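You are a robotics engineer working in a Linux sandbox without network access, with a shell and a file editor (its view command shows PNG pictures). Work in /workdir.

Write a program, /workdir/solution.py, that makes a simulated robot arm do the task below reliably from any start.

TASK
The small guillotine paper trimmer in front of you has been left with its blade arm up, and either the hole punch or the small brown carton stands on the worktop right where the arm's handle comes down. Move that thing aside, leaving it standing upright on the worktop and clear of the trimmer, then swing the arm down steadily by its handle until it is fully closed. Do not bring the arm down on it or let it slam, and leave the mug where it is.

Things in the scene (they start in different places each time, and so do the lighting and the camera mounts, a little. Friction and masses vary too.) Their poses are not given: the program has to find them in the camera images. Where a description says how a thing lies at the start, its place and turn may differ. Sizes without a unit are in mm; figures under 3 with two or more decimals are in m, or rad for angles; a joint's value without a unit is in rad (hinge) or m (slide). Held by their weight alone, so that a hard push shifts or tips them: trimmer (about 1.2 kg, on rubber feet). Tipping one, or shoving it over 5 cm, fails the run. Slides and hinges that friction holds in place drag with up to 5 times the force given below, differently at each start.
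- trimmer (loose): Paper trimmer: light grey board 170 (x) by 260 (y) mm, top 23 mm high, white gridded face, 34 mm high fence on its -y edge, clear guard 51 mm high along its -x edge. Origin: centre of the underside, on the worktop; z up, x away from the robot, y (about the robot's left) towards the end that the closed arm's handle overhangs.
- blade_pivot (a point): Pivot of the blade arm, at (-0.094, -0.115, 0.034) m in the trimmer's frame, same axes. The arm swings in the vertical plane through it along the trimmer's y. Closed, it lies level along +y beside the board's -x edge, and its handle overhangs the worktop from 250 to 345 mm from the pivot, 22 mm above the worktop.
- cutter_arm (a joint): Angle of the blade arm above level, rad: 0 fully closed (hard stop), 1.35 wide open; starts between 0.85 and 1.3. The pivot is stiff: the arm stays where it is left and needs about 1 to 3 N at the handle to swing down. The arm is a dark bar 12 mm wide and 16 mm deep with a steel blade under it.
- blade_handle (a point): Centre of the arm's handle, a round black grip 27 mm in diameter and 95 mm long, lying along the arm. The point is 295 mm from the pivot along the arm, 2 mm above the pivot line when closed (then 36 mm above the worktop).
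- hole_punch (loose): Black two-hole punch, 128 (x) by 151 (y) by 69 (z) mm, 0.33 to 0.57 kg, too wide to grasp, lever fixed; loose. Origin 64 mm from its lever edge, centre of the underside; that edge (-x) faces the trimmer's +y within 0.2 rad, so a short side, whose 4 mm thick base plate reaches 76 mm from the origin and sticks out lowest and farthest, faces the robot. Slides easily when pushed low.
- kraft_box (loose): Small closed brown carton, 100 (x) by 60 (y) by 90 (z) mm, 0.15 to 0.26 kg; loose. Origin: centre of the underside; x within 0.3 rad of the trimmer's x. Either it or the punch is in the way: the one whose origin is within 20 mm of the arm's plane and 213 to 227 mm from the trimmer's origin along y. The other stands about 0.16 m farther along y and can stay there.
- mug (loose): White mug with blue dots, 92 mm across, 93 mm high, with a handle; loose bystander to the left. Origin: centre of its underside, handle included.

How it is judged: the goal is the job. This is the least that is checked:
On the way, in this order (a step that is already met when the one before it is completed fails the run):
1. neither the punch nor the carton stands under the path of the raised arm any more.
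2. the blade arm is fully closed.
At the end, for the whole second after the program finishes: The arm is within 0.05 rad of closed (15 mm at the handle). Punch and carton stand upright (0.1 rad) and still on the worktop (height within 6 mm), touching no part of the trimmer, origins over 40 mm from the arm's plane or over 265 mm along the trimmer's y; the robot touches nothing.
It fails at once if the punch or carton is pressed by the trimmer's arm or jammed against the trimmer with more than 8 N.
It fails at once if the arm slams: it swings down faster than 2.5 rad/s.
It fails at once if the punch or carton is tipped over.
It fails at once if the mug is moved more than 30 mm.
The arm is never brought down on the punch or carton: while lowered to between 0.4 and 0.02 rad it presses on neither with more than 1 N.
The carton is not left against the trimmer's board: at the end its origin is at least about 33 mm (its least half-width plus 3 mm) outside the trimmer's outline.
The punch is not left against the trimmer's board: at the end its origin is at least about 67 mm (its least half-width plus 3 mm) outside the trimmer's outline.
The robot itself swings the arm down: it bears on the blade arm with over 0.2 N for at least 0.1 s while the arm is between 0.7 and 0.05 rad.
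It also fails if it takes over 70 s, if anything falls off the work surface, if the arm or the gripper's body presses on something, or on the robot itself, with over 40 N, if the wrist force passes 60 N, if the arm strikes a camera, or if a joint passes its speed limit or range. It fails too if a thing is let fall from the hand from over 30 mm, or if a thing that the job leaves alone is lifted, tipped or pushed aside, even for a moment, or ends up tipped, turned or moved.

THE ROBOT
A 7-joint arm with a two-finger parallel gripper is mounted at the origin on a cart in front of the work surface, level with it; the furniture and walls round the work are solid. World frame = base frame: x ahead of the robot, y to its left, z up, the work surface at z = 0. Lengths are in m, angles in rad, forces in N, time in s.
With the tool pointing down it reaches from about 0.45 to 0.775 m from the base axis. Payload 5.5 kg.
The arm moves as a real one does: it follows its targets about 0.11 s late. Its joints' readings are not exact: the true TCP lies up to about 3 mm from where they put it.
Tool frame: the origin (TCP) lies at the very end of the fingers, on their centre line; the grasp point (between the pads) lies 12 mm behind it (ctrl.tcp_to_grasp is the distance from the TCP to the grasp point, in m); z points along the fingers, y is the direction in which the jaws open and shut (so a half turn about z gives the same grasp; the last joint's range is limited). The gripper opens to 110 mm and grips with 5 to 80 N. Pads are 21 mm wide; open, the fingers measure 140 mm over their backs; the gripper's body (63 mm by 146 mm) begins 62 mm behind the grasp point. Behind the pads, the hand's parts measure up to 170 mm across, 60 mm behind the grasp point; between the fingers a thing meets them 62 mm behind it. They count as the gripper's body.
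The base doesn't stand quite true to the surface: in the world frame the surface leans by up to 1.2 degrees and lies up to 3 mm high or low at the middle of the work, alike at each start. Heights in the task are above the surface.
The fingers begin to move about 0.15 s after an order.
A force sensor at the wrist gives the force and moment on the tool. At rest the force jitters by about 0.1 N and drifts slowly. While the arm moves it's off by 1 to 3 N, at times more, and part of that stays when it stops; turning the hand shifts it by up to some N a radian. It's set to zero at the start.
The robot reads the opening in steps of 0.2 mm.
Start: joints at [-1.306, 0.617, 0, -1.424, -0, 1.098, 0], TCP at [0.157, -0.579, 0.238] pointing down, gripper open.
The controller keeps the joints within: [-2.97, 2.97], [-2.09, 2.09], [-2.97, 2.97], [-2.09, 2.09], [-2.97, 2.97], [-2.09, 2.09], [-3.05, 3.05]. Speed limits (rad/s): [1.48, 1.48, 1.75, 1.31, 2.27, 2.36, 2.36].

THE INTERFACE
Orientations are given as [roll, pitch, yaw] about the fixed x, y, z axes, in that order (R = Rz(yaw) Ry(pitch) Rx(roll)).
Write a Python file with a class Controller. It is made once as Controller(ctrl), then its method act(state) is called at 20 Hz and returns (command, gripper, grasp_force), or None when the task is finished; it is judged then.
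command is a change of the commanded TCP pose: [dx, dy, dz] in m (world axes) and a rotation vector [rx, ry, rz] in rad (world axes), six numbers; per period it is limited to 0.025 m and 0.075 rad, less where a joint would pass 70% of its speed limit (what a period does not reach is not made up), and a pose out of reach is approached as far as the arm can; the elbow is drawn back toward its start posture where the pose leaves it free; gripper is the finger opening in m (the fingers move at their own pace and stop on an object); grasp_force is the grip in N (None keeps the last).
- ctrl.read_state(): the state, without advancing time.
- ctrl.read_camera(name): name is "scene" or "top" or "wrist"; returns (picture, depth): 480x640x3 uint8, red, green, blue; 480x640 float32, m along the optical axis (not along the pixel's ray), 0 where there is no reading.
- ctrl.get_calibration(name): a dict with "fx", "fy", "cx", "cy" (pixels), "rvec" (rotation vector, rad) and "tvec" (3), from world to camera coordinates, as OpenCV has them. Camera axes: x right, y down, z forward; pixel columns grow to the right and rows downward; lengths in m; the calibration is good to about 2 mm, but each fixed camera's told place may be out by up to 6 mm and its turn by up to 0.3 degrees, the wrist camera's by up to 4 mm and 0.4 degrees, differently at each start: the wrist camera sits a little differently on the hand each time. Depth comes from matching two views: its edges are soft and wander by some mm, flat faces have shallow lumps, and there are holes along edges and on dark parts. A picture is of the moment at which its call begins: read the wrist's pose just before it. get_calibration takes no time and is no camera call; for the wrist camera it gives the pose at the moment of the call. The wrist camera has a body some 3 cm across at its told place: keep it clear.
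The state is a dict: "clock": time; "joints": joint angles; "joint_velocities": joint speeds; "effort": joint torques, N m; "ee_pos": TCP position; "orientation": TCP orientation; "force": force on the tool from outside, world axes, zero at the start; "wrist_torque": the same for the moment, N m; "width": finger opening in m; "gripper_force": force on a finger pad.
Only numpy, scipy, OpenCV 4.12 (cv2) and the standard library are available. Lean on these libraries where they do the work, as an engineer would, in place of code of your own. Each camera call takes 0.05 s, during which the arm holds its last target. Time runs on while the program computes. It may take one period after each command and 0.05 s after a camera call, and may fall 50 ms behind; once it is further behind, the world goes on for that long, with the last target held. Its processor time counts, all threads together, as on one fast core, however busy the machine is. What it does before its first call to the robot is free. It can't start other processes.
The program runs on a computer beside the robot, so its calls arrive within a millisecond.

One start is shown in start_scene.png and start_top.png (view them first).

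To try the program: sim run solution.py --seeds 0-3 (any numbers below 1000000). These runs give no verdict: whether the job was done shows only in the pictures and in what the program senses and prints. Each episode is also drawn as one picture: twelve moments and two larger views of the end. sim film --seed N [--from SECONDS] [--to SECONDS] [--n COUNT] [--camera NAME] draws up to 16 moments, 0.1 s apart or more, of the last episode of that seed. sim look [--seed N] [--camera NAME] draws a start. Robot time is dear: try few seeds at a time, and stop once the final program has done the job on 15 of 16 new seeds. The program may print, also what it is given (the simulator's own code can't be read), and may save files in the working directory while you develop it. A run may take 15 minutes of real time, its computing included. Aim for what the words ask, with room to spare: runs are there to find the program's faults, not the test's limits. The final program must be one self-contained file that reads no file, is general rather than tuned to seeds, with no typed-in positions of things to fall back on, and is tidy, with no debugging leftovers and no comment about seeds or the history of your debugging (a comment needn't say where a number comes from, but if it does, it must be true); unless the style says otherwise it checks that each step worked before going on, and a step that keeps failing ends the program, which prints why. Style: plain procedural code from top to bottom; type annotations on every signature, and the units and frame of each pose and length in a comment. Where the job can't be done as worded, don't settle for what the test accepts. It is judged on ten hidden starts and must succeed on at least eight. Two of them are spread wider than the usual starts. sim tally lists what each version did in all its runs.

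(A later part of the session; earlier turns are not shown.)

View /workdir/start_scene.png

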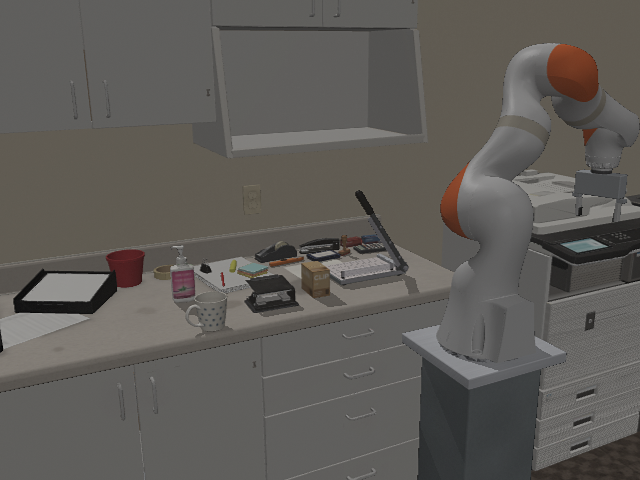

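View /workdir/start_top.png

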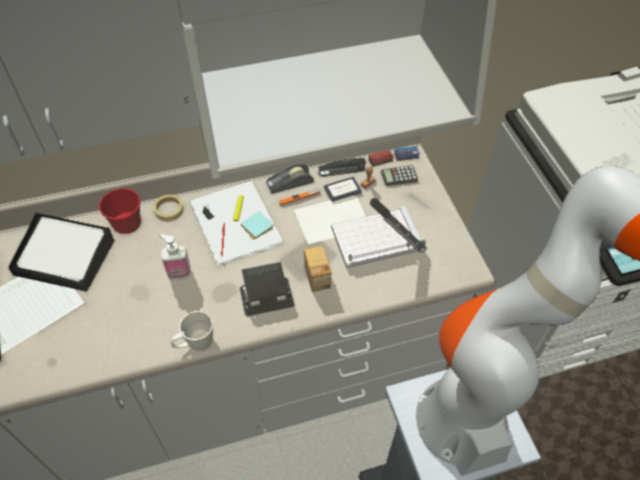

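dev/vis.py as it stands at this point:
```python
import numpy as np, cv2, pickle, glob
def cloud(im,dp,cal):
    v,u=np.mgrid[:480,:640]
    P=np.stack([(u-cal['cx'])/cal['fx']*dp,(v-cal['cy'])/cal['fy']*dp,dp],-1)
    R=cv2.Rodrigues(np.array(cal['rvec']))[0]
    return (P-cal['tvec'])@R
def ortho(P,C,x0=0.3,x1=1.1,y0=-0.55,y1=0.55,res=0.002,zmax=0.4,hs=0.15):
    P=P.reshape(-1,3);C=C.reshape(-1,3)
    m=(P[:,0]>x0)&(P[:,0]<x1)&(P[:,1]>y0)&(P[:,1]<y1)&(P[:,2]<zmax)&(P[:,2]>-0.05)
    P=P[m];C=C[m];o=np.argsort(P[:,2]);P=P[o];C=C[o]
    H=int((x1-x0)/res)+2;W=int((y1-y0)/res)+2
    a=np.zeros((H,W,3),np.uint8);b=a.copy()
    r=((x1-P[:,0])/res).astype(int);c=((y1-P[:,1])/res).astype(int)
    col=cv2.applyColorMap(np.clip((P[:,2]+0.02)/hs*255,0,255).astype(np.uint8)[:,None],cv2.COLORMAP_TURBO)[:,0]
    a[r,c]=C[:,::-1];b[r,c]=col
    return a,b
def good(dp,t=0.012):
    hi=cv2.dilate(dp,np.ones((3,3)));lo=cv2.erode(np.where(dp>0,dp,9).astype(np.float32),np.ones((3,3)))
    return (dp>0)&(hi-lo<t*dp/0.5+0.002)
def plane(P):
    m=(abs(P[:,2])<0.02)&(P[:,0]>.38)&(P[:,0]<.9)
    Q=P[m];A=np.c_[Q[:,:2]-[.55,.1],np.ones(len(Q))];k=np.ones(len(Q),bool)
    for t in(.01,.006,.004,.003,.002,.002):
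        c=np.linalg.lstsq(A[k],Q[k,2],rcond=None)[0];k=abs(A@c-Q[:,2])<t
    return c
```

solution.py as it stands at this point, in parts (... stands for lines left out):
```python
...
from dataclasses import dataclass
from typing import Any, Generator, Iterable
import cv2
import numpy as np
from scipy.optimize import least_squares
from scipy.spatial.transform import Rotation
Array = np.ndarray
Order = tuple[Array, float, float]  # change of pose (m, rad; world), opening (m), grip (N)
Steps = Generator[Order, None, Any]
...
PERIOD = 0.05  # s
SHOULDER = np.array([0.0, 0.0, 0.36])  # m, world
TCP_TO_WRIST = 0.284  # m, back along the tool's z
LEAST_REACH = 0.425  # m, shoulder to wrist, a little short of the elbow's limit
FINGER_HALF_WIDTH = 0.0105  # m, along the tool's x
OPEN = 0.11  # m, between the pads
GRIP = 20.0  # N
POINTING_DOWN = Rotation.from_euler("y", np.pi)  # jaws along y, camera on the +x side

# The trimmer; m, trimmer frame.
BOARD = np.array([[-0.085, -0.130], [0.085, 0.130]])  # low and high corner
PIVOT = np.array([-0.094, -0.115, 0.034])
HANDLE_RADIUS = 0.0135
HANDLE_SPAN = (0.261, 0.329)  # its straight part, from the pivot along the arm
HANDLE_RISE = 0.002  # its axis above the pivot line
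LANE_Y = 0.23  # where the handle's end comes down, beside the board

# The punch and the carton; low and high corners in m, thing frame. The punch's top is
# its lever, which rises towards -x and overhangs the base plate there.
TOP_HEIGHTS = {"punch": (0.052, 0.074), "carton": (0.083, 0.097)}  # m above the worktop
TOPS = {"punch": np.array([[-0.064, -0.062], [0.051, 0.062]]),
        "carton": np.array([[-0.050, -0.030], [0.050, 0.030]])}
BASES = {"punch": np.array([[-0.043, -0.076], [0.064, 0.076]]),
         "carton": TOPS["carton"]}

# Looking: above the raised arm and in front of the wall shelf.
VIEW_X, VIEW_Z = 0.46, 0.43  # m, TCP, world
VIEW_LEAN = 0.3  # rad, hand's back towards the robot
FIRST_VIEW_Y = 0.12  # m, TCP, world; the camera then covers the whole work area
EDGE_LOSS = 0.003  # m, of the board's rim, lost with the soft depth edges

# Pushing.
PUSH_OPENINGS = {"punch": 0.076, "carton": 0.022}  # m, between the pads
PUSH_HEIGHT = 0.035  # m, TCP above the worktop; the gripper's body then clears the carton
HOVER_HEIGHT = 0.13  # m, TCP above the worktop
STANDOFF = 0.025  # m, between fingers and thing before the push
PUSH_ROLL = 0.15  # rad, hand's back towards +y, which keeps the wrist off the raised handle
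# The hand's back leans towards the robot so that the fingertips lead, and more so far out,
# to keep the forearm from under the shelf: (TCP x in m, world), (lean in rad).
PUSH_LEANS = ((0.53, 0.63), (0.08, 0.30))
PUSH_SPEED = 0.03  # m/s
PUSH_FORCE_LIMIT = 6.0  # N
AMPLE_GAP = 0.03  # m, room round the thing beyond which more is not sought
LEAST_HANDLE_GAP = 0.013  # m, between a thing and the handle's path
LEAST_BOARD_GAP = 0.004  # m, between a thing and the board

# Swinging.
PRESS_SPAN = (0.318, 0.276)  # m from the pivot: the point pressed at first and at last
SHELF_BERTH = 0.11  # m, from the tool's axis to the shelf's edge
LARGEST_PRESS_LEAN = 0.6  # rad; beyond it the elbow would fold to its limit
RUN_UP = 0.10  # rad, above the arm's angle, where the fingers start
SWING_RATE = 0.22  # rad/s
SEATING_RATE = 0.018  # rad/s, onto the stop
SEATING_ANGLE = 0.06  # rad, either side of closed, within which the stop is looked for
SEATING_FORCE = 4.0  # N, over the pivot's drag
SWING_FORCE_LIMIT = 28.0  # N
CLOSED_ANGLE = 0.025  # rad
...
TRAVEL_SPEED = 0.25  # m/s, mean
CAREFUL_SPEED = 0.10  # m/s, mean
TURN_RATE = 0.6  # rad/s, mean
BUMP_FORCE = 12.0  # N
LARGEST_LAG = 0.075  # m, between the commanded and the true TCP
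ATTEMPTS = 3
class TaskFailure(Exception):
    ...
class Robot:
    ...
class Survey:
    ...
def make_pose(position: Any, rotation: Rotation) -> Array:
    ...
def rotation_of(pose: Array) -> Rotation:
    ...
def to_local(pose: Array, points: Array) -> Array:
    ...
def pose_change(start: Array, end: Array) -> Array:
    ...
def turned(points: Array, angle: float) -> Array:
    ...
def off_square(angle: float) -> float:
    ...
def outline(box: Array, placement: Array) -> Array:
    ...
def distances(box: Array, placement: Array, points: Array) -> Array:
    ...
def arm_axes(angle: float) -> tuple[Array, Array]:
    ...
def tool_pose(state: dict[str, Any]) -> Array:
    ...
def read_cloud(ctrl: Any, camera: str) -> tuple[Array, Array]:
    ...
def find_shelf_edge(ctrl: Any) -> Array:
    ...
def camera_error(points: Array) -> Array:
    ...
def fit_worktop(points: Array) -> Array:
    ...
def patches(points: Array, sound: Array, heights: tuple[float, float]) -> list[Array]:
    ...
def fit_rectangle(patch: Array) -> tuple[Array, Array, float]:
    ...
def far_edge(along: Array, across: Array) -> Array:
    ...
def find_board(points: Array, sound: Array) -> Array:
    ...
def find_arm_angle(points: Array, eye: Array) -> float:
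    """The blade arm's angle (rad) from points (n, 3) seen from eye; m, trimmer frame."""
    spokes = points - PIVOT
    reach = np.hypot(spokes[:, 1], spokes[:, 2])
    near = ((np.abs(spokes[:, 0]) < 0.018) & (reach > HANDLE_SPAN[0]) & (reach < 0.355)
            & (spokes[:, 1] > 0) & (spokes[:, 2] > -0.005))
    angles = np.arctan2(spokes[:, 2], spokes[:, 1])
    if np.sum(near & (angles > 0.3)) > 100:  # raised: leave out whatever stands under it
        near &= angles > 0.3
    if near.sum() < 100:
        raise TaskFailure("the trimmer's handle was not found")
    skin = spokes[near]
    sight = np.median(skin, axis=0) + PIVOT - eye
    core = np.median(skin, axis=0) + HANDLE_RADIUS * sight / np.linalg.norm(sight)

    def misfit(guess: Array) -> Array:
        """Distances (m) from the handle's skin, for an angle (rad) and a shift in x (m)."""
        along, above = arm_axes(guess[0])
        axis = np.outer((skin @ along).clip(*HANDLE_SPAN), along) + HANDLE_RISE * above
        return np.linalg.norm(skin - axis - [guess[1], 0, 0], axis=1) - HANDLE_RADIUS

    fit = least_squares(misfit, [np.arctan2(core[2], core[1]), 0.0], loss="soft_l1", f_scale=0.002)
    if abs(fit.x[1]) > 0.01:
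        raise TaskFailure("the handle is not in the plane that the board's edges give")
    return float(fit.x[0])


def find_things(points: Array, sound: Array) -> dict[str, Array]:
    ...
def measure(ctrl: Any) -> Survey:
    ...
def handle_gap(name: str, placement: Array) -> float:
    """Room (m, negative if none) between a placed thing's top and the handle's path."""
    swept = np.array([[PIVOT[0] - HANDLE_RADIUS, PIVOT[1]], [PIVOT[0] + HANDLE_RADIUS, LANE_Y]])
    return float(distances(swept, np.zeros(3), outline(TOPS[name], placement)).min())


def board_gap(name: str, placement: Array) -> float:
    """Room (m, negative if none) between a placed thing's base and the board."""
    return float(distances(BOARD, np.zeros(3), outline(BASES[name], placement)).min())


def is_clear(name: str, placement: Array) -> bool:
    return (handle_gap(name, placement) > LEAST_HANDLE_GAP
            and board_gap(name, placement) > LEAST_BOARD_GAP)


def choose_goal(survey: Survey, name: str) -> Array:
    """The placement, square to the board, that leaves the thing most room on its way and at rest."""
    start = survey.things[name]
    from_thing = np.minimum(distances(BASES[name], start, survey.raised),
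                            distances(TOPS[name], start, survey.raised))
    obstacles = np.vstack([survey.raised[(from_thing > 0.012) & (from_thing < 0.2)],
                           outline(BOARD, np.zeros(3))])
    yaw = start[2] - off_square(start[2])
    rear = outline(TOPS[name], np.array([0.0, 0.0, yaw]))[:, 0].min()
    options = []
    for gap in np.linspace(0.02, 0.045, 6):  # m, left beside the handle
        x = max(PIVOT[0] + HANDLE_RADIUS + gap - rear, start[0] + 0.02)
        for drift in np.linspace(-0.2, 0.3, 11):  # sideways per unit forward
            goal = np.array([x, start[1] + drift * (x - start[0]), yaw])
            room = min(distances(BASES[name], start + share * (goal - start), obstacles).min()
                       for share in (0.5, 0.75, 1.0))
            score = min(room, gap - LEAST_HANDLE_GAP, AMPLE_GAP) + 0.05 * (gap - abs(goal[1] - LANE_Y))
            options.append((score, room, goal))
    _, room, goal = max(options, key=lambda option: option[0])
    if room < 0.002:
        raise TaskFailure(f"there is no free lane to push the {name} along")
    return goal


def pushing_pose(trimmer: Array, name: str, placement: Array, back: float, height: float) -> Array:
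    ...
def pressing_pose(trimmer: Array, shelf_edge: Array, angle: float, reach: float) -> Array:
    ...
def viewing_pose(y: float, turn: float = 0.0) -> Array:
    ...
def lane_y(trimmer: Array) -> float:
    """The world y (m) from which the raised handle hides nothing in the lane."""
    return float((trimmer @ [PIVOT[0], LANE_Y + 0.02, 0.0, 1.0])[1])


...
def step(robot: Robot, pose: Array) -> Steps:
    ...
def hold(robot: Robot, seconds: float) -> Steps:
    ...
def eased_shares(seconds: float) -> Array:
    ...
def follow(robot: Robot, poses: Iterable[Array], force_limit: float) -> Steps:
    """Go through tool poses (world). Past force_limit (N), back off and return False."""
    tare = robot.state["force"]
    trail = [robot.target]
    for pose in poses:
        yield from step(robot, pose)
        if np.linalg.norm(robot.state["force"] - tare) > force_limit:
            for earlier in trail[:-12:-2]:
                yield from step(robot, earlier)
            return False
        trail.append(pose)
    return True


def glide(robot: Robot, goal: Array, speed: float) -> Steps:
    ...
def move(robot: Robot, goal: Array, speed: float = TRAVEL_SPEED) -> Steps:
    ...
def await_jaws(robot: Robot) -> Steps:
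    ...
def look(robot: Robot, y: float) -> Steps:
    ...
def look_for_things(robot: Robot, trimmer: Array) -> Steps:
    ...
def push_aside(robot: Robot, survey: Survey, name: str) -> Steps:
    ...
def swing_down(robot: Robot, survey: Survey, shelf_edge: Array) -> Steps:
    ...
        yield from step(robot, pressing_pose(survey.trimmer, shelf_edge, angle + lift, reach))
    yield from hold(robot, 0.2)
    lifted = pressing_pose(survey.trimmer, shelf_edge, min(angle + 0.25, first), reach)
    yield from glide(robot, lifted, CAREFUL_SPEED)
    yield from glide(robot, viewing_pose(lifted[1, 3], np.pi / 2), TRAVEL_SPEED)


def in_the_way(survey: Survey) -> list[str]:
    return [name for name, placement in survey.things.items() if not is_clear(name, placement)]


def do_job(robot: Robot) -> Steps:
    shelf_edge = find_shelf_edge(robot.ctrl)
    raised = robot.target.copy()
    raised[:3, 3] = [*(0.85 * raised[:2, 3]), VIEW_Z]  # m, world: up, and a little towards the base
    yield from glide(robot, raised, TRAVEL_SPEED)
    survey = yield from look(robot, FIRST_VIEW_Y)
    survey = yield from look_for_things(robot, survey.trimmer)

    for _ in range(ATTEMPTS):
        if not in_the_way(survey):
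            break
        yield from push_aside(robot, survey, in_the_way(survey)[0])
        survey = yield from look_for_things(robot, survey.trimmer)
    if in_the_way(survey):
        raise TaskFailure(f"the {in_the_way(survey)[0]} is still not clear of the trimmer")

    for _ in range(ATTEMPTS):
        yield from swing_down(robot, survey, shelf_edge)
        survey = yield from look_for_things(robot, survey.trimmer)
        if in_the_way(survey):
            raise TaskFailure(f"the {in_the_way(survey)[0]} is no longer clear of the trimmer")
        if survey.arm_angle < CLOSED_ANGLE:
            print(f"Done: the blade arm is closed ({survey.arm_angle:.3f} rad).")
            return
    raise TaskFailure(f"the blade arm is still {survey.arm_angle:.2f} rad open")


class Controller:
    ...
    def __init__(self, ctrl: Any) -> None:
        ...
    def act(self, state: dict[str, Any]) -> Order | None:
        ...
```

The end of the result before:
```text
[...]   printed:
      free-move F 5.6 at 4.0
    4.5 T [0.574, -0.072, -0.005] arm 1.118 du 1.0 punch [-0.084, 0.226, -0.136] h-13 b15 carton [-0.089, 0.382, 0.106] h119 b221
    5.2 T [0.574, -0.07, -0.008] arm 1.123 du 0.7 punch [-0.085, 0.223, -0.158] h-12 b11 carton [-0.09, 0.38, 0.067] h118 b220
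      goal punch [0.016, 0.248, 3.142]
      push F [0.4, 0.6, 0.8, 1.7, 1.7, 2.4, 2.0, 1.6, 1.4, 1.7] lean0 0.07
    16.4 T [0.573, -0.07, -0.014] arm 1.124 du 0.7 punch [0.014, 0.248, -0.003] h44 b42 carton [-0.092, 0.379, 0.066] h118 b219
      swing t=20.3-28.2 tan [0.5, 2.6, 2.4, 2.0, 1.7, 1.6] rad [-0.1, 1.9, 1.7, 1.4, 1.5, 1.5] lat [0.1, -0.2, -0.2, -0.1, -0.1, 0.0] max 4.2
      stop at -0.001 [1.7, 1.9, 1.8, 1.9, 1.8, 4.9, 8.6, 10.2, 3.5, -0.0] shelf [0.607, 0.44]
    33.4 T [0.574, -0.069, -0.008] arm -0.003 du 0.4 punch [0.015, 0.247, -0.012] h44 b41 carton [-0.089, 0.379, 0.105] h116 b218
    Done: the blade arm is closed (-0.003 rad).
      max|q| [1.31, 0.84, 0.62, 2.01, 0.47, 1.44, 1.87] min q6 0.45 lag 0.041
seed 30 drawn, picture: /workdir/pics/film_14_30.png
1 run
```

```bash
cd /workdir; python3 - <<'E'
s=open('solution.py').read()
def rep(a,b):
    global s
    assert s.count(a)==1,a
    s=s.replace(a,b)
rep("""LANE_Y = 0.23  # where the handle's end comes down, beside the board
""","""HANDLE_END_Y = 0.23  # when closed
LANE = (0.215, 0.235)  # y of a pushed thing: off the board, the hand short of the other thing
""")
rep("""    swept = np.array([[PIVOT[0] - HANDLE_RADIUS, PIVOT[1]], [PIVOT[0] + HANDLE_RADIUS, LANE_Y]])
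""","""    swept = np.array([[PIVOT[0] - HANDLE_RADIUS, PIVOT[1]],
                      [PIVOT[0] + HANDLE_RADIUS, HANDLE_END_Y]])
""")
rep("""        for drift in np.linspace(-0.2, 0.3, 11):  # sideways per unit forward
            goal = np.array([x, start[1] + drift * (x - start[0]), yaw])
""","""        sideways = LARGEST_DRIFT * (x - start[0])
        for y in np.linspace(*LANE, 5).clip(start[1] - sideways, start[1] + sideways):
            goal = np.array([x, y, yaw])
""")
rep("""            score = min(room, gap - LEAST_HANDLE_GAP, AMPLE_GAP) + 0.05 * (gap - abs(goal[1] - LANE_Y))
            options.append((score, room, goal))
""","""            tightest = min(room, gap - LEAST_HANDLE_GAP, AMPLE_GAP)
            options.append((tightest + 0.05 * (gap + y), room, goal))  # ties: farther off
""")
rep("PUSH_FORCE_LIMIT = 6.0  # N\n","PUSH_FORCE_LIMIT = 7.5  # N\nLARGEST_DRIFT = 0.3  # sideways per unit forward, within the fingers' friction\n")
rep("[PIVOT[0], LANE_Y + 0.02, 0.0, 1.0]","[PIVOT[0], HANDLE_END_Y + 0.02, 0.0, 1.0]")
rep("trail[:-12:-2]","reversed(trail[-10:])")
rep('''    """The placement, square to the board, that leaves the thing most room on its way and at rest."""''','''    """The placement, square to the board, that leaves most room on the way and at rest."""''')
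rep('''def in_the_way(survey: Survey) -> list[str]:
    return [name for name, placement in survey.things.items() if not is_clear(name, placement)]


def do_job(robot: Robot) -> Steps:
''','''def report(survey: Survey) -> None:
    """Print the state in which the job is left."""
    print(f"Done: the blade arm is closed ({survey.arm_angle:.3f} rad).")
    for name, placement in survey.things.items():
        print(f"The {name} stands {1000 * handle_gap(name, placement):.0f} mm from the handle"
              f" and {1000 * board_gap(name, placement):.0f} mm from the board.")


def do_job(robot: Robot) -> Steps:
    """Look, clear the handle's path, close the arm; each step is checked and may be repeated."""
''')
rep('''            print(f"Done: the blade arm is closed ({survey.arm_angle:.3f} rad).")
            return''','''            report(survey)
            return''')
rep('''def is_clear(name: str, placement: Array) -> bool:
    return (handle_gap(name, placement) > LEAST_HANDLE_GAP
            and board_gap(name, placement) > LEAST_BOARD_GAP)
''','''def in_the_way(survey: Survey) -> list[str]:
    """Names of the things that are too near the handle's path or the board."""
    return [name for name, placement in survey.things.items()
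            if handle_gap(name, placement) < LEAST_HANDLE_GAP
            or board_gap(name, placement) < LEAST_BOARD_GAP]
''')
rep('''# its lever, which rises towards -x and overhangs the base plate there.
''','''# its lever, which rises towards -x and overhangs the base plate there.
''')
rep("PUSH_HEIGHT = 0.035  # m, TCP above the worktop; the gripper's body then clears the carton\n","PUSH_HEIGHT = 0.035  # m, TCP above the worktop: below the lever, the body above the carton\n")
open('solution.py','w').write(s)
E
cat > dev/off3.py <<'E'
import sys; sys.path.insert(0,'dev');sys.path.insert(0,'.')
from vis import *
import solution as S
class C:
    def __init__(s,v):s.v=v
    def read_state(s):return s.v[3]
    def get_calibration(s,n):return s.v[2]
    def read_camera(s,n):return s.v[0],s.v[1]
fr=S.fit_rectangle;L=[]
def f2(p):
    r=fr(p);L.append(f'h{np.median(p[:,2])*1e3:.0f} n{len(p)} {r[1][0]*1e3:.0f}x{r[1][1]*1e3:.0f}');return r
S.fit_rectangle=f2
ls=S.least_squares
def ls2(*a,**k):
    r=ls(*a,**k);L.append(f'handle n{len(r.fun)}');return r
S.least_squares=ls2
for f in sorted(glob.glob('data/r_*.pkl')):
    V,_=pickle.load(open(f,'rb'))
    for i,v in enumerate(V):
        L.clear();s=S.measure(C(v));print(i,' | '.join(L),*([S.choose_goal(s,n).round(3) for n in S.in_the_way(s)] if i==1 else []))
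E
python3 dev/off3.py; OMP_NUM_THREADS=1 python3 dev/sweep.py | egrep "shelf|handle|\[\("; awk 'length>100{print FILENAME": "FNR}' solution.py
```

View /workdir/pics/film_11_14.png

```text
0 h23 n12833 158x235 | handle n1418 | h62 n5665 108x118 | h90 n2857 93x60
1 h23 n14097 167x235 | handle n745 | h62 n5704 108x119 | h90 n2806 96x57 [1.000e-03 2.350e-01 3.142e+00]
2 h23 n14024 167x234 | handle n737 | h62 n5943 109x121 | h90 n2796 96x58
3 h23 n14588 166x235 | handle n659 | h62 n5906 107x121 | h90 n2795 95x57
0 h23 n14542 167x234 | handle n1048 | h62 n5694 107x122 | h90 n2655 94x57
1 h23 n14659 167x236 | handle n358 | h62 n5710 107x120 | h90 n2512 93x56 [0.014 0.235 0.   ]
2 h23 n14658 167x236 | handle n268 | h62 n5643 107x117 | h90 n2625 97x56
3 h23 n14736 168x236 | handle n643 | h62 n5636 107x118 | h90 n2642 99x56
0 h23 n13353 149x234 | handle n1692 | h63 n5711 107x123 | h90 n2912 94x62
1 h23 n14636 166x237 | handle n632 | h63 n5771 108x121 | h90 n2814 94x60 [0.016 0.235 3.142]
2 h23 n14551 166x237 | handle n642 | h62 n5900 107x121 | h90 n2784 94x59
3 h23 n14905 168x236 | handle n654 | h62 n5898 108x121 | h90 n2785 94x58
0 h23 n13774 168x235 | handle n918 | h63 n5910 109x124 | h90 n2941 96x59
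1 h23 n14822 169x237 | handle n330 | h63 n5740 108x120 | h90 n2862 96x61 [ 0.016  0.235 -3.142]
2 h23 n14791 168x237 | handle n282 | h63 n5920 109x122 | h90 n2874 97x60
3 h23 n14872 169x238 | handle n666 | h63 n5878 108x123 | h91 n2855 96x59
0 h23 n14887 168x237 | handle n968 | h63 n5683 109x120 | h91 n2558 95x57
1 h23 n14920 169x237 | handle n969 | h63 n5737 109x122 | h91 n2513 95x56 [0.014 0.235 0.   ]
2 h23 n14871 168x237 | handle n955 | h63 n5686 109x119 | h90 n2670 97x57
3 h23 n14978 169x237 | handle n640 | h63 n5721 109x121 | h90 n2640 96x55
0 h23 n14543 168x236 | handle n994 | h63 n5484 107x118 | h90 n2790 94x61
1 h23 n14605 168x237 | handle n561 | h63 n5448 108x121 | h90 n2756 94x59 [ 0.016  0.235 -3.142]
2 h23 n14621 168x238 | handle n586 | h63 n5748 108x124 | h90 n2795 96x59
3 h23 n14763 169x238 | handle n562 | h62 n5781 108x123 | h90 n2766 95x59
0 h23 n14687 168x235 | handle n775 | h62 n5595 108x121 | h90 n2807 94x61
1 h23 n14695 168x236 | handle n1140 | h62 n5576 107x121 | h90 n2713 93x59 [0.016 0.235 3.142]
2 h23 n14669 167x236 | handle n1069 | h62 n5896 109x121 | h90 n2774 95x59
3 h23 n14823 169x236 | handle n596 | h62 n5841 109x119 | h90 n2748 95x59
[(2, 'the carton is too close to the robot to be pushed', np.float64(0.55), np.float64(-0.15), np.float64(0.12), np.str_('carton'))]
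handle 0.042 (1, 312) 45 [ 0.56 -0.15  0.12  0.85] punch [-0.11  0.22  3.34]
handle 0.045 (1, 345) 75 [0.64 0.04 0.02 0.85] punch [-0.07  0.22  3.34]
handle 0.046 (1, 333) 177 [ 0.55 -0.01 -0.14  0.85] carton [-0.07  0.21  0.09]
shelf 0.014 (1, 381) 153 [ 0.64  0.13 -0.24  0.85] carton [-0.11  0.23 -0.3 ]
shelf 0.014 (1, 363) 66 [ 0.64  0.13 -0.24  0.85] carton [-0.08  0.21  0.3 ]
shelf 0.015 (1, 414) 153 [ 0.64  0.13 -0.24  1.3 ] punch [-0.11  0.22  3.34]
```

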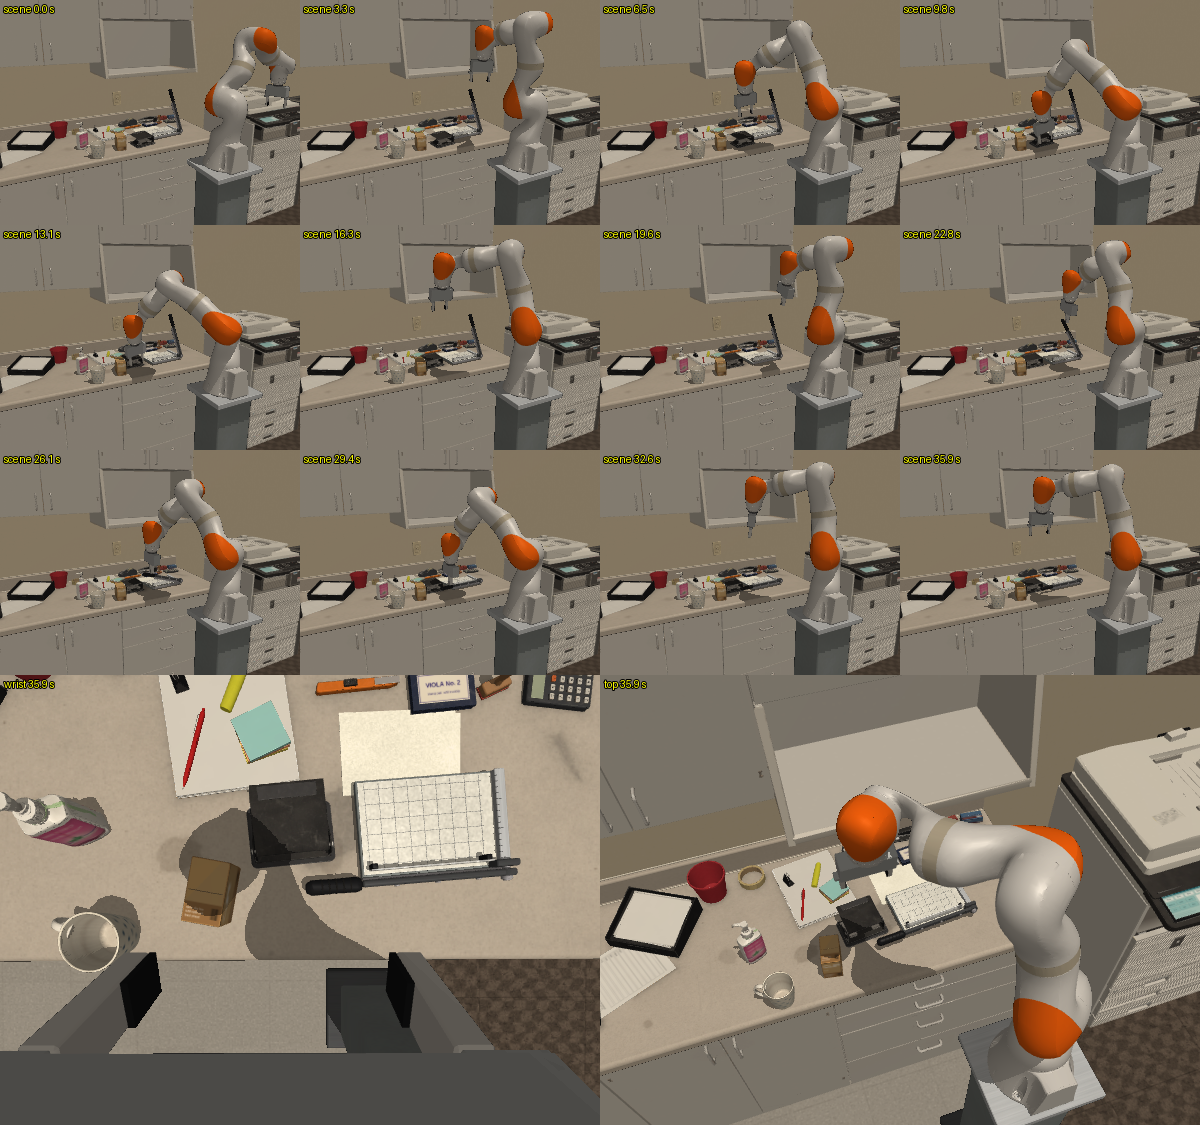

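```bash
cd /workdir; sed -i 's/if np.sum(near \& (angles > 0.3)) > 100:/if np.sum(near \& (angles > 0.3)) > 50:/; s/if near.sum() < 100:/if near.sum() < 50:/' solution.py; grep -n "> 50\|< 50" solution.py; python3 dev/mk.py; cp dev/traced.py dev/faulty.py; cat >> dev/faulty.py <<'E'

_n=[0,0];_f2=follow;_s2=swing_down
def follow(robot,poses,lim):
    if lim==PUSH_FORCE_LIMIT:
        _n[0]+=1
        if _n[0]==1:
            yield from _f2(robot,poses[:len(poses)//2],lim);return False
    return (yield from _f2(robot,poses,lim))
def swing_down(robot,s,sh):
    global SEATING_ANGLE
    _n[1]+=1;SEATING_ANGLE=-0.15 if _n[1]==1 else 0.06
    yield from _s2(robot,s,sh)
E
sim run dev/faulty.py --seeds 19 | grep -v "free-move F [345]\."
```

```text
202:    if overhead.sum() < 500:
282:    if np.sum(near & (angles > 0.3)) > 50:  # raised: leave out whatever stands under it
284:    if near.sum() < 50:
seed 19: ran (53.57 s, 0.82 s of it while the program computed)
  peaks (forces smoothed over 0.04 s; joint_speed as a share of its limit): {'wrist_N': 8.38, 'joint_speed': 0.58}
  printed:
    4.1 T [0.542, 0.087, -0.2] arm 0.893 du -1.1 punch [-0.1, 0.223, -0.007] h-12 b17 carton [-0.095, 0.387, -0.013] h126 b226
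    5.5 T [0.539, 0.089, -0.201] arm 0.900 du -0.7 punch [-0.1, 0.22, -0.012] h-12 b14 carton [-0.098, 0.385, -0.013] h125 b225
      goal punch [0.016, 0.235, -3.142]
      push F [0.4, 0.4, 0.4, 0.6, 0.7, 1.2, 1.5, 1.5, 2.2, 2.1] lean0 0.06
    The punch resisted, so the push was cut short.
    14.1 T [0.54, 0.089, -0.204] arm 0.900 du -0.7 punch [-0.059, 0.225, 0.01] h-12 b18 carton [-0.099, 0.386, -0.038] h125 b224
      goal punch [0.016, 0.235, -3.142]
      push F [0.7, 0.8, 1.0, 3.4, 1.9, 1.7, 1.8, 2.1, 1.7, 1.9] lean0 0.06
    24.1 T [0.54, 0.089, -0.2] arm 0.900 du -0.8 punch [0.015, 0.234, -0.005] h44 b28 carton [-0.097, 0.386, -0.031] h125 b224
      swing t=28.3-32.5 tan [0.5, 2.2, 2.3, 1.8, 1.9] rad [0.1, 2.2, 2.0, 1.9, 2.0] lat [0.3, 0.3, 0.4, 0.2, 0.5] max 3.9
      stop at 0.144 [2.6, 2.3, 2.2, 2.2, 2.5, 2.6, 2.4, 0.9, 0.7, -0.2] shelf [0.617, 0.444]
    37.7 T [0.539, 0.09, -0.211] arm 0.150 du -1.9 punch [0.013, 0.233, -0.014] h41 b27 carton [-0.1, 0.384, -0.036] h123 b222
      swing t=43.7-47.0 tan [0.4] rad [0.0] lat [0.1] max 2.9
      stop at 0.001 [1.7, 1.3, 1.8, 1.8, 1.6, 2.4, 6.0, 7.1, 1.4, -1.4] shelf [0.617, 0.444]
    52.3 T [0.54, 0.089, -0.211] arm -0.002 du -2.6 punch [0.012, 0.235, 0.027] h42 b27 carton [-0.102, 0.385, -0.0] h125 b225
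    Done: the blade arm is closed (-0.002 rad).
    The punch stands 42 mm from the handle and 27 mm from the board.
    The carton stands 125 mm from the handle and 225 mm from the board.
      max|q| [1.31, 0.98, 0.63, 1.95, 0.4, 1.44, 1.25] min q6 0.63 lag 0.041
seed 19 drawn, picture: /workdir/pics/film_15_19.png
1 run
```

```bash
cd /workdir; sed -n 1,105p solution.py; md5sum solution.py; sim run solution.py --seeds 1000-1003
```

```text
"""Push the punch or carton out from under a paper trimmer's arm, then close the arm.

The wrist camera surveys the worktop from above. Two spread fingers slide the thing in
the way along the lane beside the board, away from the robot. The shut fingertips then
press the handle down its arc until the stop is felt. A new survey checks each step.

Units: m, rad, N, s. A pose is a 4x4 matrix that takes local points to its parent frame.
Frames:
  world    the robot's base: x ahead, y left, z up.
  worktop  the world frame, tilted and raised so that the measured surface is z = 0.
  trimmer  centre of the board's underside: x away from the robot, y towards the handle.
  thing    centre of the punch's or carton's underside, z up.
  tool     at the fingertips: z along the fingers, y along the jaws' travel.
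A placement is a thing's (x, y, yaw) in the trimmer frame.
"""

from dataclasses import dataclass
from typing import Any, Generator, Iterable

import cv2
import numpy as np
from scipy.optimize import least_squares
from scipy.spatial.transform import Rotation

Array = np.ndarray
Order = tuple[Array, float, float]  # change of pose (m, rad; world), opening (m), grip (N)
Steps = Generator[Order, None, Any]

# The robot.
PERIOD = 0.05  # s
SHOULDER = np.array([0.0, 0.0, 0.36])  # m, world
TCP_TO_WRIST = 0.284  # m, back along the tool's z
LEAST_REACH = 0.425  # m, shoulder to wrist, a little short of the elbow's limit
FINGER_HALF_WIDTH = 0.0105  # m, along the tool's x
OPEN = 0.11  # m, between the pads
GRIP = 20.0  # N
POINTING_DOWN = Rotation.from_euler("y", np.pi)  # jaws along y, camera on the +x side

# The trimmer; m, trimmer frame.
BOARD = np.array([[-0.085, -0.130], [0.085, 0.130]])  # low and high corner
PIVOT = np.array([-0.094, -0.115, 0.034])
HANDLE_RADIUS = 0.0135
HANDLE_SPAN = (0.261, 0.329)  # its straight part, from the pivot along the arm
HANDLE_RISE = 0.002  # its axis above the pivot line
HANDLE_END_Y = 0.23  # when closed
LANE = (0.215, 0.235)  # y of a pushed thing: off the board, the hand short of the other thing

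# The punch and the carton; low and high corners in m, thing frame. The punch's top is
# its lever, which rises towards -x and overhangs the base plate there.
TOP_HEIGHTS = {"punch": (0.052, 0.074), "carton": (0.083, 0.097)}  # m above the worktop
TOPS = {"punch": np.array([[-0.064, -0.062], [0.051, 0.062]]),
        "carton": np.array([[-0.050, -0.030], [0.050, 0.030]])}
BASES = {"punch": np.array([[-0.043, -0.076], [0.064, 0.076]]),
         "carton": TOPS["carton"]}

# Looking: above the raised arm and in front of the wall shelf.
VIEW_X, VIEW_Z = 0.46, 0.43  # m, TCP, world
VIEW_LEAN = 0.3  # rad, hand's back towards the robot
FIRST_VIEW_Y = 0.12  # m, TCP, world; the camera then covers the whole work area
EDGE_LOSS = 0.003  # m, of the board's rim, lost with the soft depth edges

# Pushing.
PUSH_OPENINGS = {"punch": 0.076, "carton": 0.022}  # m, between the pads
PUSH_HEIGHT = 0.035  # m, TCP above the worktop: below the lever, the body above the carton
HOVER_HEIGHT = 0.13  # m, TCP above the worktop
STANDOFF = 0.025  # m, between fingers and thing before the push
PUSH_ROLL = 0.15  # rad, hand's back towards +y, which keeps the wrist off the raised handle
# The hand's back leans towards the robot so that the fingertips lead, and more so far out,
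# to keep the forearm from under the shelf: (TCP x in m, world), (lean in rad).
PUSH_LEANS = ((0.53, 0.63), (0.08, 0.30))
PUSH_SPEED = 0.03  # m/s
PUSH_FORCE_LIMIT = 7.5  # N
LARGEST_DRIFT = 0.3  # sideways per unit forward, within the fingers' friction
AMPLE_GAP = 0.03  # m, room round the thing beyond which more is not sought
LEAST_HANDLE_GAP = 0.013  # m, between a thing and the handle's path
LEAST_BOARD_GAP = 0.004  # m, between a thing and the board

# Swinging.
PRESS_SPAN = (0.318, 0.276)  # m from the pivot: the point pressed at first and at last
SHELF_BERTH = 0.11  # m, from the tool's axis to the shelf's edge
LARGEST_PRESS_LEAN = 0.6  # rad; beyond it the elbow would fold to its limit
RUN_UP = 0.10  # rad, above the arm's angle, where the fingers start
SWING_RATE = 0.22  # rad/s
SEATING_RATE = 0.018  # rad/s, onto the stop
SEATING_ANGLE = 0.06  # rad, either side of closed, within which the stop is looked for
SEATING_FORCE = 4.0  # N, over the pivot's drag
SWING_FORCE_LIMIT = 28.0  # N
CLOSED_ANGLE = 0.025  # rad

# Travelling.
TRAVEL_SPEED = 0.25  # m/s, mean
CAREFUL_SPEED = 0.10  # m/s, mean
TURN_RATE = 0.6  # rad/s, mean
BUMP_FORCE = 12.0  # N
LARGEST_LAG = 0.075  # m, between the commanded and the true TCP
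ATTEMPTS = 3


class TaskFailure(Exception):
    """A step could not be done; the message says why."""


@dataclass
class Robot:
    ctrl: Any
30773ba96dd89bf0a9996846b0c83815  solution.py
seed 1000: ran (34.61 s, 0.51 s of it while the program computed)
  peaks (forces smoothed over 0.04 s; joint_speed as a share of its limit): {'wrist_N': 8.44, 'joint_speed': 0.53}
  printed:
    Done: the blade arm is closed (-0.002 rad).
    The punch stands 90 mm from the handle and 177 mm from the board.
    The carton stands 46 mm from the handle and 72 mm from the board.
seed 1001: ran (36.18 s, 0.33 s of it while the program computed)
  peaks (forces smoothed over 0.04 s; joint_speed as a share of its limit): {'wrist_N': 8.38, 'joint_speed': 0.64}
  printed:
    Done: the blade arm is closed (-0.002 rad).
    The punch stands 78 mm from the handle and 164 mm from the board.
    The carton stands 44 mm from the handle and 75 mm from the board.
seed 1002: ran (35.99 s, 0.54 s of it while the program computed)
  peaks (forces smoothed over 0.04 s; joint_speed as a share of its limit): {'wrist_N': 7.24, 'joint_speed': 0.61}
  printed:
    Done: the blade arm is closed (-0.002 rad).
    The punch stands 38 mm from the handle and 28 mm from the board.
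    The carton stands 118 mm from the handle and 212 mm from the board.
seed 1003: ran (34.58 s, 0.42 s of it while the program computed)
  peaks (forces smoothed over 0.04 s; joint_speed as a share of its limit): {'wrist_N': 8.07, 'joint_speed': 0.61}
  printed:
    Done: the blade arm is closed (-0.001 rad).
    The punch stands 89 mm from the handle and 176 mm from the board.
    The carton stands 48 mm from the handle and 76 mm from the board.
seed 1000 drawn, picture: /workdir/pics/film_19_1000.png
seed 1001 drawn, picture: /workdir/pics/film_19_1001.png
seed 1002 drawn, picture: /workdir/pics/film_19_1002.png
seed 1003 drawn, picture: /workdir/pics/film_19_1003.png
4 run
```

```bash
cd /workdir; sim run solution.py --seeds 1004-1007 | grep -v drawn; sim run solution.py --seeds 1008-1011 | grep -v drawn
```

```text
seed 1004: ran (35.94 s, 0.54 s of it while the program computed)
  peaks (forces smoothed over 0.04 s; joint_speed as a share of its limit): {'wrist_N': 8.98, 'joint_speed': 0.58}
  printed:
    Done: the blade arm is closed (-0.003 rad).
    The punch stands 38 mm from the handle and 30 mm from the board.
    The carton stands 118 mm from the handle and 215 mm from the board.
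seed 1005: ran (34.69 s, 0.69 s of it while the program computed)
  peaks (forces smoothed over 0.04 s; joint_speed as a share of its limit): {'wrist_N': 9.65, 'joint_speed': 0.56}
  printed:
    Done: the blade arm is closed (-0.001 rad).
    The punch stands 45 mm from the handle and 29 mm from the board.
    The carton stands 115 mm from the handle and 207 mm from the board.
seed 1006: ran (34.28 s, 0.53 s of it while the program computed)
  peaks (forces smoothed over 0.04 s; joint_speed as a share of its limit): {'wrist_N': 10.11, 'joint_speed': 0.61}
  printed:
    Done: the blade arm is closed (-0.002 rad).
    The punch stands 88 mm from the handle and 173 mm from the board.
    The carton stands 45 mm from the handle and 73 mm from the board.
seed 1007: ran (35.21 s, 0.46 s of it while the program computed)
  peaks (forces smoothed over 0.04 s; joint_speed as a share of its limit): {'wrist_N': 8.86, 'joint_speed': 0.58}
  printed:
    Done: the blade arm is closed (-0.002 rad).
    The punch stands 41 mm from the handle and 31 mm from the board.
    The carton stands 111 mm from the handle and 210 mm from the board.
4 run
seed 1008: ran (34.82 s, 0.17 s of it while the program computed)
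  peaks (forces smoothed over 0.04 s; joint_speed as a share of its limit): {'wrist_N': 8.78, 'joint_speed': 0.57}
  printed:
    Done: the blade arm is closed (-0.002 rad).
    The punch stands 45 mm from the handle and 28 mm from the board.
    The carton stands 110 mm from the handle and 207 mm from the board.
seed 1009: ran (33.56 s, 0.21 s of it while the program computed)
  peaks (forces smoothed over 0.04 s; joint_speed as a share of its limit): {'wrist_N': 10.63, 'joint_speed': 0.57}
  printed:
    Done: the blade arm is closed (-0.000 rad).
    The punch stands 41 mm from the handle and 28 mm from the board.
    The carton stands 105 mm from the handle and 204 mm from the board.
seed 1010: ran (34.32 s, 0.12 s of it while the program computed)
  peaks (forces smoothed over 0.04 s; joint_speed as a share of its limit): {'wrist_N': 7.45, 'joint_speed': 0.61}
  printed:
    Done: the blade arm is closed (-0.002 rad).
    The punch stands 48 mm from the handle and 29 mm from the board.
    The carton stands 117 mm from the handle and 219 mm from the board.
seed 1011: ran (34.78 s, 0.13 s of it while the program computed)
  peaks (forces smoothed over 0.04 s; joint_speed as a share of its limit): {'wrist_N': 7.89, 'joint_speed': 0.58}
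  printed:
    Done: the blade arm is closed (-0.002 rad).
    The punch stands 30 mm from the handle and 29 mm from the board.
    The carton stands 121 mm from the handle and 216 mm from the board.
4 run
```

```bash
cd /workdir; sim run solution.py --seeds 1012-1015 | grep -v drawn; sim tally; md5sum solution.py; python3 -c "
import cv2,glob,numpy as np
T=[]
for s in range(1000,1016):
    im=cv2.imread(glob.glob(f'pics/film_*_{s}.png')[0])[675:1000,:600]
    T.append(cv2.putText(cv2.resize(im,None,fx=.78,fy=.78,interpolation=cv2.INTER_AREA),str(s),(380,240),0,.8,(0,0,255),2))
cv2.imwrite('pics/ends.png',np.vstack([np.hstack(T[i:i+4]) for i in range(0,16,4)]))"
```

View /workdir/pics/ends.png

```text
seed 1012: ran (35.04 s, 0.19 s of it while the program computed)
  peaks (forces smoothed over 0.04 s; joint_speed as a share of its limit): {'wrist_N': 9.71, 'joint_speed': 0.57}
  printed:
    Done: the blade arm is closed (-0.002 rad).
    The punch stands 43 mm from the handle and 30 mm from the board.
    The carton stands 125 mm from the handle and 215 mm from the board.
seed 1013: ran (34.7 s, 0.25 s of it while the program computed)
  peaks (forces smoothed over 0.04 s; joint_speed as a share of its limit): {'wrist_N': 8.88, 'joint_speed': 0.6}
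  printed:
    Done: the blade arm is closed (-0.002 rad).
    The punch stands 88 mm from the handle and 175 mm from the board.
    The carton stands 46 mm from the handle and 72 mm from the board.
seed 1014: ran (35.04 s, 0.29 s of it while the program computed)
  peaks (forces smoothed over 0.04 s; joint_speed as a share of its limit): {'wrist_N': 8.59, 'joint_speed': 0.6}
  printed:
    Done: the blade arm is closed (-0.002 rad).
    The punch stands 46 mm from the handle and 29 mm from the board.
    The carton stands 122 mm from the handle and 218 mm from the board.
seed 1015: ran (34.97 s, 0.37 s of it while the program computed)
  peaks (forces smoothed over 0.04 s; joint_speed as a share of its limit): {'wrist_N': 9.38, 'joint_speed': 0.54}
  printed:
    Done: the blade arm is closed (-0.002 rad).
    The punch stands 85 mm from the handle and 173 mm from the board.
    The carton stands 42 mm from the handle and 74 mm from the board.
4 run
version 1, dev/grab.py: 4 runs, on seeds 0-3; peak wrist force 0 N, highest fall 0 mm, largest shift of a thing to be left alone 0 mm
version 2, dev/explore.py: 1 runs, on seeds 5; peak wrist force 2 N, highest fall 0 mm, largest shift of a thing to be left alone 0 mm
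version 3, dev/probe.py: 1 runs, on seeds 5; peak wrist force 17 N, highest fall 0 mm, largest shift of a thing to be left alone 0 mm
version 4, dev/probe.py: 1 runs, on seeds 5; peak wrist force 57 N, highest fall 0 mm, largest shift of a thing to be left alone 0 mm
version 5, dev/traced.py: 7 runs, on seeds 4-5,8,14,30-31,35; peak wrist force 11 N, highest fall 0 mm, largest shift of a thing to be left alone 0 mm
version 6, dev/faulty.py: 1 runs, on seeds 19; peak wrist force 8 N, highest fall 0 mm, largest shift of a thing to be left alone 0 mm
version 7, solution.py as it stands: 16 runs, on seeds 1000-1015; peak wrist force 11 N, highest fall 0 mm, largest shift of a thing to be left alone 0 mm
30773ba96dd89bf0a9996846b0c83815  solution.py
```

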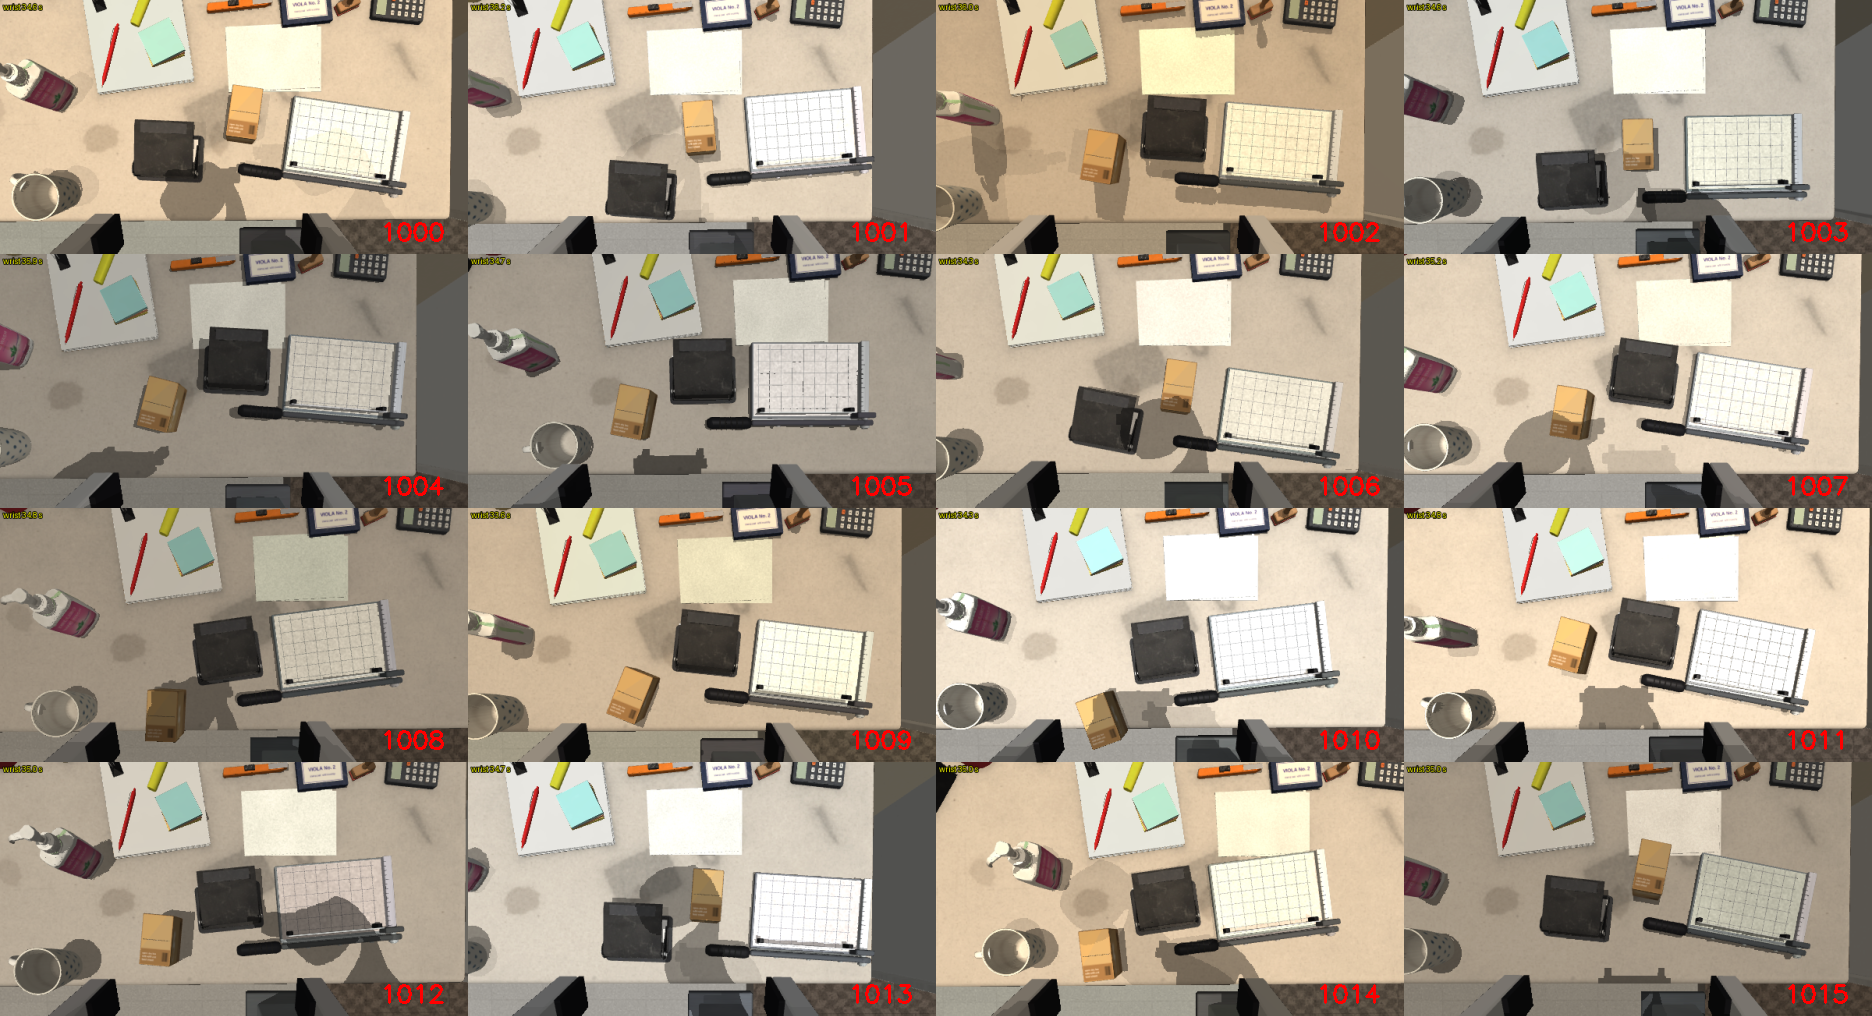

